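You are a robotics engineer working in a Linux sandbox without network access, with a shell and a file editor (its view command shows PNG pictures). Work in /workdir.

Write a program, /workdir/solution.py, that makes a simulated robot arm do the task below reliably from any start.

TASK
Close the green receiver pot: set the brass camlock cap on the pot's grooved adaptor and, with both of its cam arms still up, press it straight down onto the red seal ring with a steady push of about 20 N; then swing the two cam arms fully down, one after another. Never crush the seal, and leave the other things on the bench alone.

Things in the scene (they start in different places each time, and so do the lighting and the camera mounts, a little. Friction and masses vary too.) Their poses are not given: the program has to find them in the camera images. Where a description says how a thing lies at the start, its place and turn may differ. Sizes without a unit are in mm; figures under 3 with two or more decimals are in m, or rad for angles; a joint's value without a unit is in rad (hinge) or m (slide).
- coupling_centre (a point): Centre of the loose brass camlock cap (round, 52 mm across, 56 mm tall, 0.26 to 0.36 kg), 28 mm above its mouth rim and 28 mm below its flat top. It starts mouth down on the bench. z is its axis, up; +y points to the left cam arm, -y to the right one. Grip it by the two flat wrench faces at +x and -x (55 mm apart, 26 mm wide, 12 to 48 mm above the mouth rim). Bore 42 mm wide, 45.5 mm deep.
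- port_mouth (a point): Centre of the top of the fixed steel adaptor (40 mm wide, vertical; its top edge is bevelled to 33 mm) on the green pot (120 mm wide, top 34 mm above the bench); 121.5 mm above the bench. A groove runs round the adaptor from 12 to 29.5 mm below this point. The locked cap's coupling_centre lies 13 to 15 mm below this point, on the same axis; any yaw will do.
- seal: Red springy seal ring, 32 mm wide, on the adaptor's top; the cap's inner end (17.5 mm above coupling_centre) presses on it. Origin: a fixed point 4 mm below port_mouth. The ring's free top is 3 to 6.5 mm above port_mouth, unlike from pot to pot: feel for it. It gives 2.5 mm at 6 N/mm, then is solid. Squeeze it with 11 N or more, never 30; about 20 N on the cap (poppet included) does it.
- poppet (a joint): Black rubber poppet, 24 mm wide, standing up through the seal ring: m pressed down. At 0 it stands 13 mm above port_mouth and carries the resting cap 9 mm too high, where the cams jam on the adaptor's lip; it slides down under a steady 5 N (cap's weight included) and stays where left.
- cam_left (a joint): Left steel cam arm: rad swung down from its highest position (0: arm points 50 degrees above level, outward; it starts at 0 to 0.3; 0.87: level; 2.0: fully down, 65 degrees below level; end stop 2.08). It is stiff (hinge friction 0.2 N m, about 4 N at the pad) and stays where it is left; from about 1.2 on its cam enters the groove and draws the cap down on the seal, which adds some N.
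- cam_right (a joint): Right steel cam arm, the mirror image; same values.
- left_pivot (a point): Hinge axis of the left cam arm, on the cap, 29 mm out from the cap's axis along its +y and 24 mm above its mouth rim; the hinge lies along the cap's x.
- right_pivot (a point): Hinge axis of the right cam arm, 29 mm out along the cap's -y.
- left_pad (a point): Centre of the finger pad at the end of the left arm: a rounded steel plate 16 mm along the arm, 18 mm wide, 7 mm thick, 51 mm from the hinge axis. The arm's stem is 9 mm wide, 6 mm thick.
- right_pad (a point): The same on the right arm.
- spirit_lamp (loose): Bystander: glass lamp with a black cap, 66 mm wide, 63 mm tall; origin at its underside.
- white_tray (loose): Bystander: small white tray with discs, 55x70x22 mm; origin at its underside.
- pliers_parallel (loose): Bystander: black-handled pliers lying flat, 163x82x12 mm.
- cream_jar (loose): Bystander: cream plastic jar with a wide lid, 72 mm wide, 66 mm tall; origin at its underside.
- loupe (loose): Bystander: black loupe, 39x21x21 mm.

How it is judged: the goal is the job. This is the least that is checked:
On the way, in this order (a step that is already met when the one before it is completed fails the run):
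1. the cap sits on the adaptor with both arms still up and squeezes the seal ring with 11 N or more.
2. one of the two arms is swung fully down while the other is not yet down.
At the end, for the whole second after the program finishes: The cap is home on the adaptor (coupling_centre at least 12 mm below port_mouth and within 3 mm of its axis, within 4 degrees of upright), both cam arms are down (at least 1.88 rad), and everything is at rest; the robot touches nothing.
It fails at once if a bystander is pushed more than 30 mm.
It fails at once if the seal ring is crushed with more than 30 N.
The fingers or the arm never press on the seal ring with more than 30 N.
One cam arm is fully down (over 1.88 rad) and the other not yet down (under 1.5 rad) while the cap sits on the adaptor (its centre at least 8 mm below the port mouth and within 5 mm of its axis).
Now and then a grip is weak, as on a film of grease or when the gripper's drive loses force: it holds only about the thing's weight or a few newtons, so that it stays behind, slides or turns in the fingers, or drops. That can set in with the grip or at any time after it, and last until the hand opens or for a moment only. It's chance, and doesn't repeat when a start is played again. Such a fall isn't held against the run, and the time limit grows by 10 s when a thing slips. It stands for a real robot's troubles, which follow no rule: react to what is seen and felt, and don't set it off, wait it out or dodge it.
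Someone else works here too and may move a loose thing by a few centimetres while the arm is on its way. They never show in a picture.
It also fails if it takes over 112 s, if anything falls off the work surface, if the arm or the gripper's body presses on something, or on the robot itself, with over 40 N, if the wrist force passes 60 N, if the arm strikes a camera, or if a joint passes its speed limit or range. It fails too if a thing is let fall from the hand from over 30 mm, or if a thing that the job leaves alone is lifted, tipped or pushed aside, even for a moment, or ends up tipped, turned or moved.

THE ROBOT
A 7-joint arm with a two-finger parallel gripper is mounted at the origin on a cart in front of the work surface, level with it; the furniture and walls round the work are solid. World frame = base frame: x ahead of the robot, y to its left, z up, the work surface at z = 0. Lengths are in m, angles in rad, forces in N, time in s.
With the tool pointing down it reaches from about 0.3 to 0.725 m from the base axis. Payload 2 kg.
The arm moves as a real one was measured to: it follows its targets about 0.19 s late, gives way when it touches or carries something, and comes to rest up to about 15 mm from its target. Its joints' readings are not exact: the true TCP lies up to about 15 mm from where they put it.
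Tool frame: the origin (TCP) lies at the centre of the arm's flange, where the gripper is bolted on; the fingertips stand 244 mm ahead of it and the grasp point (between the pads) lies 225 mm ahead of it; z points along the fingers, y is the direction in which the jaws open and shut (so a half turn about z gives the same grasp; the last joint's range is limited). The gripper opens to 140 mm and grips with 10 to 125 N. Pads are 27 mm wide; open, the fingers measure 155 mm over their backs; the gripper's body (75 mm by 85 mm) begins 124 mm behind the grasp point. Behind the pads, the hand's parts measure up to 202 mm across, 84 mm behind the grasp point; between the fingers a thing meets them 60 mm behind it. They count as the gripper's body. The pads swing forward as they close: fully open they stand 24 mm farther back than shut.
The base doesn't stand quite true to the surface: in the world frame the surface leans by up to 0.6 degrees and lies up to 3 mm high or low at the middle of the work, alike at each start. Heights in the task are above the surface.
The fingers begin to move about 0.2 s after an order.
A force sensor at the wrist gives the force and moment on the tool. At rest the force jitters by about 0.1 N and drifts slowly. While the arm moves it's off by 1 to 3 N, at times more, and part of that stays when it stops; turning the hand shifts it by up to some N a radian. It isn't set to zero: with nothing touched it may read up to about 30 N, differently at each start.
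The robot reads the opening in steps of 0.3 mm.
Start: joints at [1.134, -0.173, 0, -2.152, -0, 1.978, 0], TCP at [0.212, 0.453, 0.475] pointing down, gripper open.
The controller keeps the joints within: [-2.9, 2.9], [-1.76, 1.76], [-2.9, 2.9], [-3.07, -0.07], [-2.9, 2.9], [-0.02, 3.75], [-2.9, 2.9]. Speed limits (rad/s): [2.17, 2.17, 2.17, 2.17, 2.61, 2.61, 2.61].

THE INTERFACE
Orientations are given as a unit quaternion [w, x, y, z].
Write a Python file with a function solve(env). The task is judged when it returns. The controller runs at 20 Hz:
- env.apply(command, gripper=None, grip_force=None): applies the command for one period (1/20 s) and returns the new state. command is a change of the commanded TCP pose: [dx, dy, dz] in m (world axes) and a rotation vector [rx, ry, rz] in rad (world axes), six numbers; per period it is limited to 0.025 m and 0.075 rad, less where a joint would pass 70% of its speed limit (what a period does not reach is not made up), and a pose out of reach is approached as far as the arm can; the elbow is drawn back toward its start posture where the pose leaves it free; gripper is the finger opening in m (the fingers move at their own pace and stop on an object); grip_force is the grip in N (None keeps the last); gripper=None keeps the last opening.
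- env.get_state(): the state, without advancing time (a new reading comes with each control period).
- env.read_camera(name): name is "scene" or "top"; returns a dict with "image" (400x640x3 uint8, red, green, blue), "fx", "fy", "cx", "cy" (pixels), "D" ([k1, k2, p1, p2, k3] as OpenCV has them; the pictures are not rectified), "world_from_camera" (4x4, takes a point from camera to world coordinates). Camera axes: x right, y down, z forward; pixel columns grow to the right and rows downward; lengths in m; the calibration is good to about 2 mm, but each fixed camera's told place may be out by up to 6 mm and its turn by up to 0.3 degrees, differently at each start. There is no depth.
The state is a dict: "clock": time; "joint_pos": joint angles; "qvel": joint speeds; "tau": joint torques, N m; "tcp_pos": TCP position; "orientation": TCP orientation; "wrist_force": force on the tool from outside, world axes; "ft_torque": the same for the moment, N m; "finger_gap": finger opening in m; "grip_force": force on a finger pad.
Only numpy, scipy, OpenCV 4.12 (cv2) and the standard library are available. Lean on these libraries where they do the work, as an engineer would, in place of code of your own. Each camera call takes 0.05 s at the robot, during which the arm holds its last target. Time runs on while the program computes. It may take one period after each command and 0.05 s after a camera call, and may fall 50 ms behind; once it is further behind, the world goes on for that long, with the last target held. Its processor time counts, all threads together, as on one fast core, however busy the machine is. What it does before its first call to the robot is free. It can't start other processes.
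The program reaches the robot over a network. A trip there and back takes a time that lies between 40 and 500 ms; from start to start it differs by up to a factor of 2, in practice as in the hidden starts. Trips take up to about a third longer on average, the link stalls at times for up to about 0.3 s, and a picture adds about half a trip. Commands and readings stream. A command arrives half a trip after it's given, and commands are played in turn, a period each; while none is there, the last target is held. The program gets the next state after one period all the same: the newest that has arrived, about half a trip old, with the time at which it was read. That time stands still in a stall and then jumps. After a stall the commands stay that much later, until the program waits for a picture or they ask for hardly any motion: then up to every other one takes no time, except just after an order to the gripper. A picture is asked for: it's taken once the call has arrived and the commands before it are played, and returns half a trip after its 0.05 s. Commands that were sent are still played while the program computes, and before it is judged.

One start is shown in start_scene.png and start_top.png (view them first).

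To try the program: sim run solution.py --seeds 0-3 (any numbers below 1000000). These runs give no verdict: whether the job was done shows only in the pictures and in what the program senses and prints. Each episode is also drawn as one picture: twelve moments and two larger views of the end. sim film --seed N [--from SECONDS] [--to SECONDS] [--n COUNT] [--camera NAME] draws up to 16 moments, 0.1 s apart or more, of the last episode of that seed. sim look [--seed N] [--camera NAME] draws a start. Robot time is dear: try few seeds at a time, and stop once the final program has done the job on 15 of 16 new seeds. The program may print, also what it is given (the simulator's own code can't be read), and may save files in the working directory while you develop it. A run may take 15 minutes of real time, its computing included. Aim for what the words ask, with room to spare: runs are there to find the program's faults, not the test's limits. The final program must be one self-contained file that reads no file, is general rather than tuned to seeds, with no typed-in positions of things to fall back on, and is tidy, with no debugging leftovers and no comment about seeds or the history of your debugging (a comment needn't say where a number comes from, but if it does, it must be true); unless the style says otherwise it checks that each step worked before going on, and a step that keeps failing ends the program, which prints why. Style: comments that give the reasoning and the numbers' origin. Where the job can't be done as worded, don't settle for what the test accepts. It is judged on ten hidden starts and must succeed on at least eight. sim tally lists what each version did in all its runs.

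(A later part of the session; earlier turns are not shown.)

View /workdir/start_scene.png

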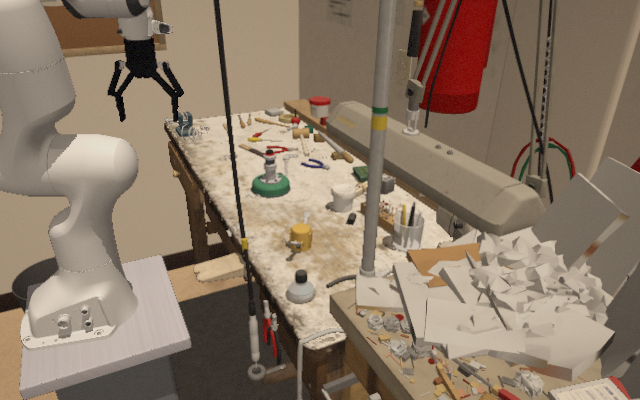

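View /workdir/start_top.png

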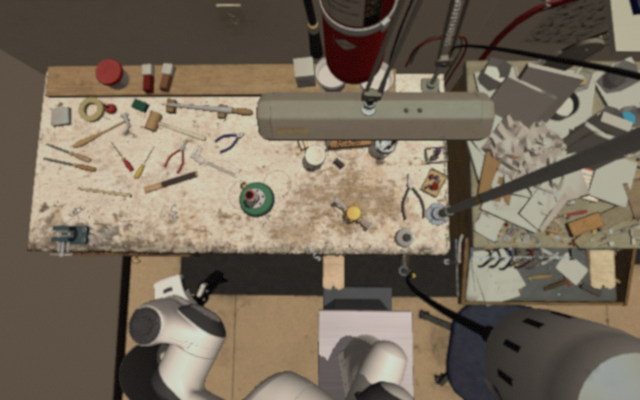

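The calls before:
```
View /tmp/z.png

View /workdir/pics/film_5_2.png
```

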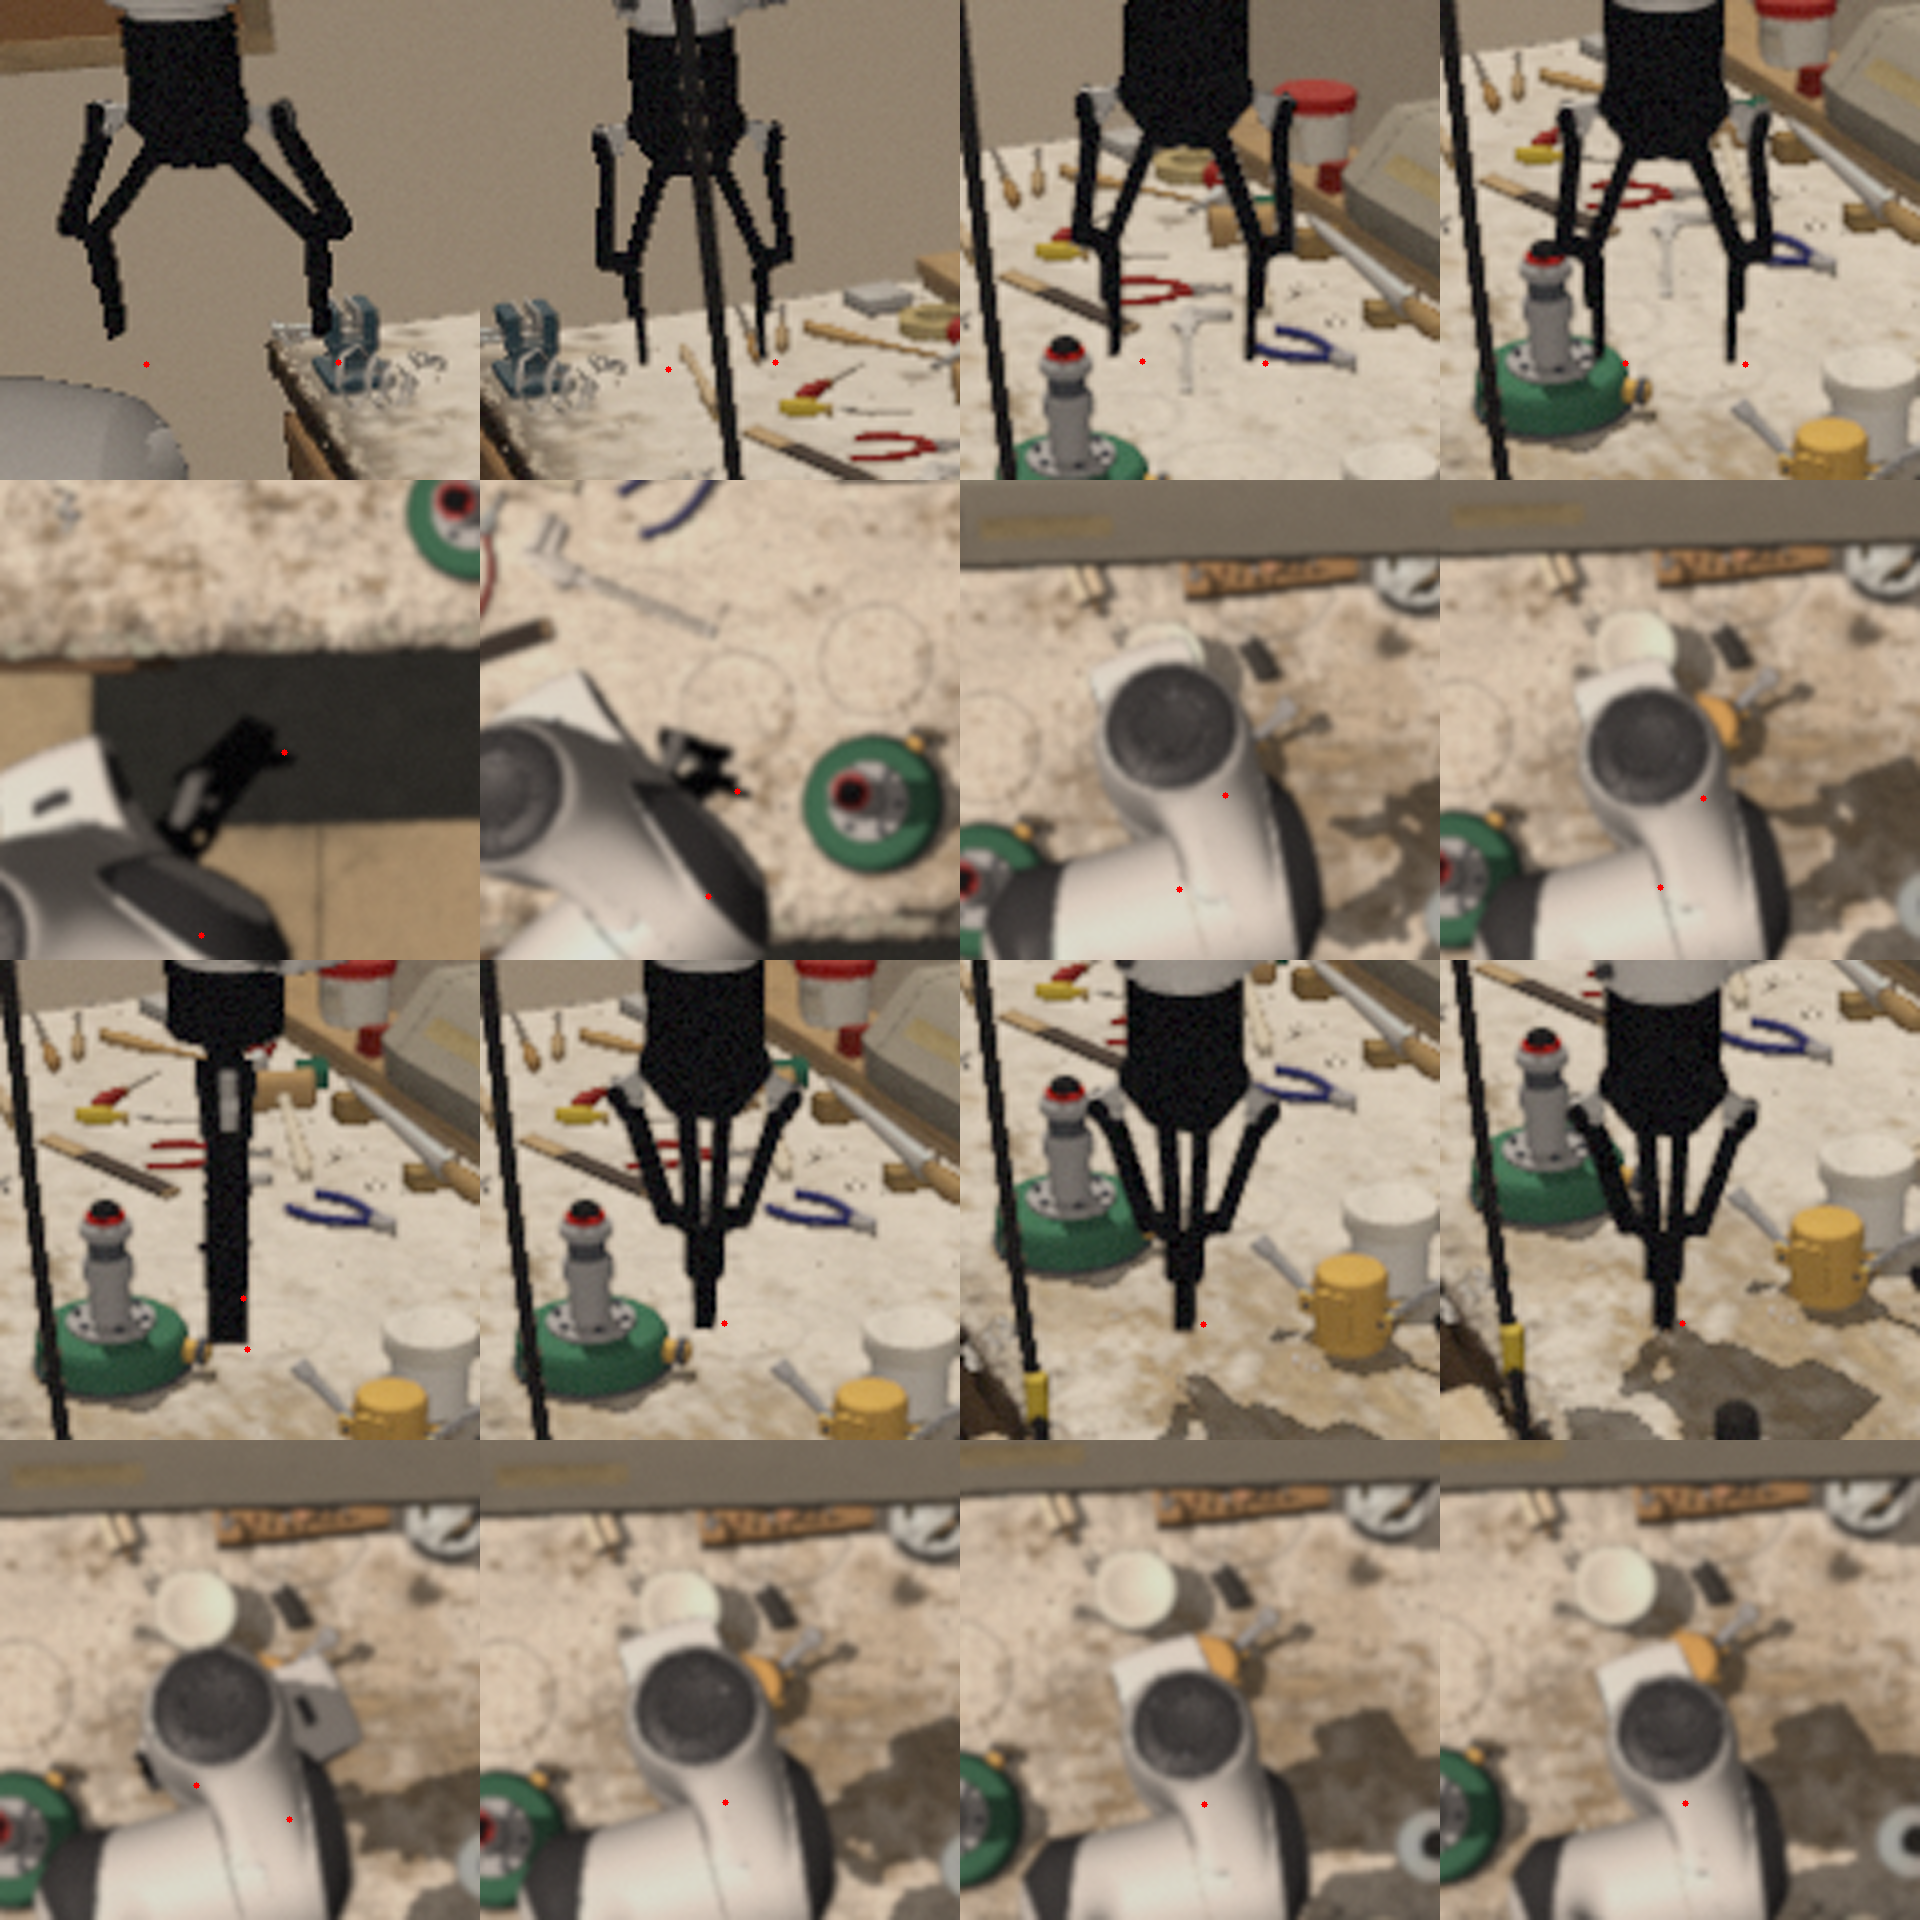

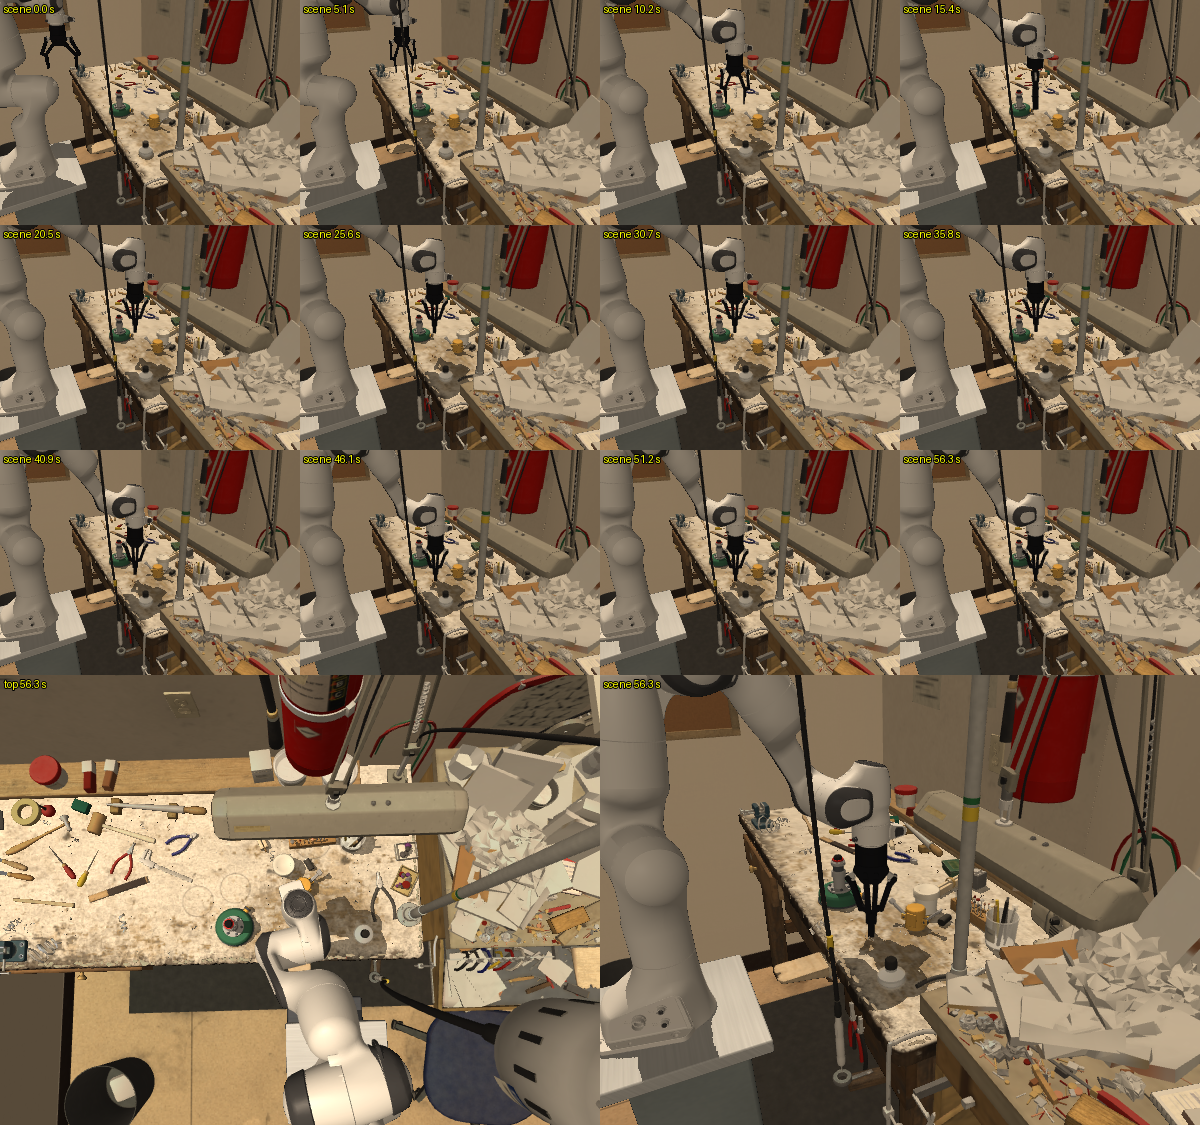

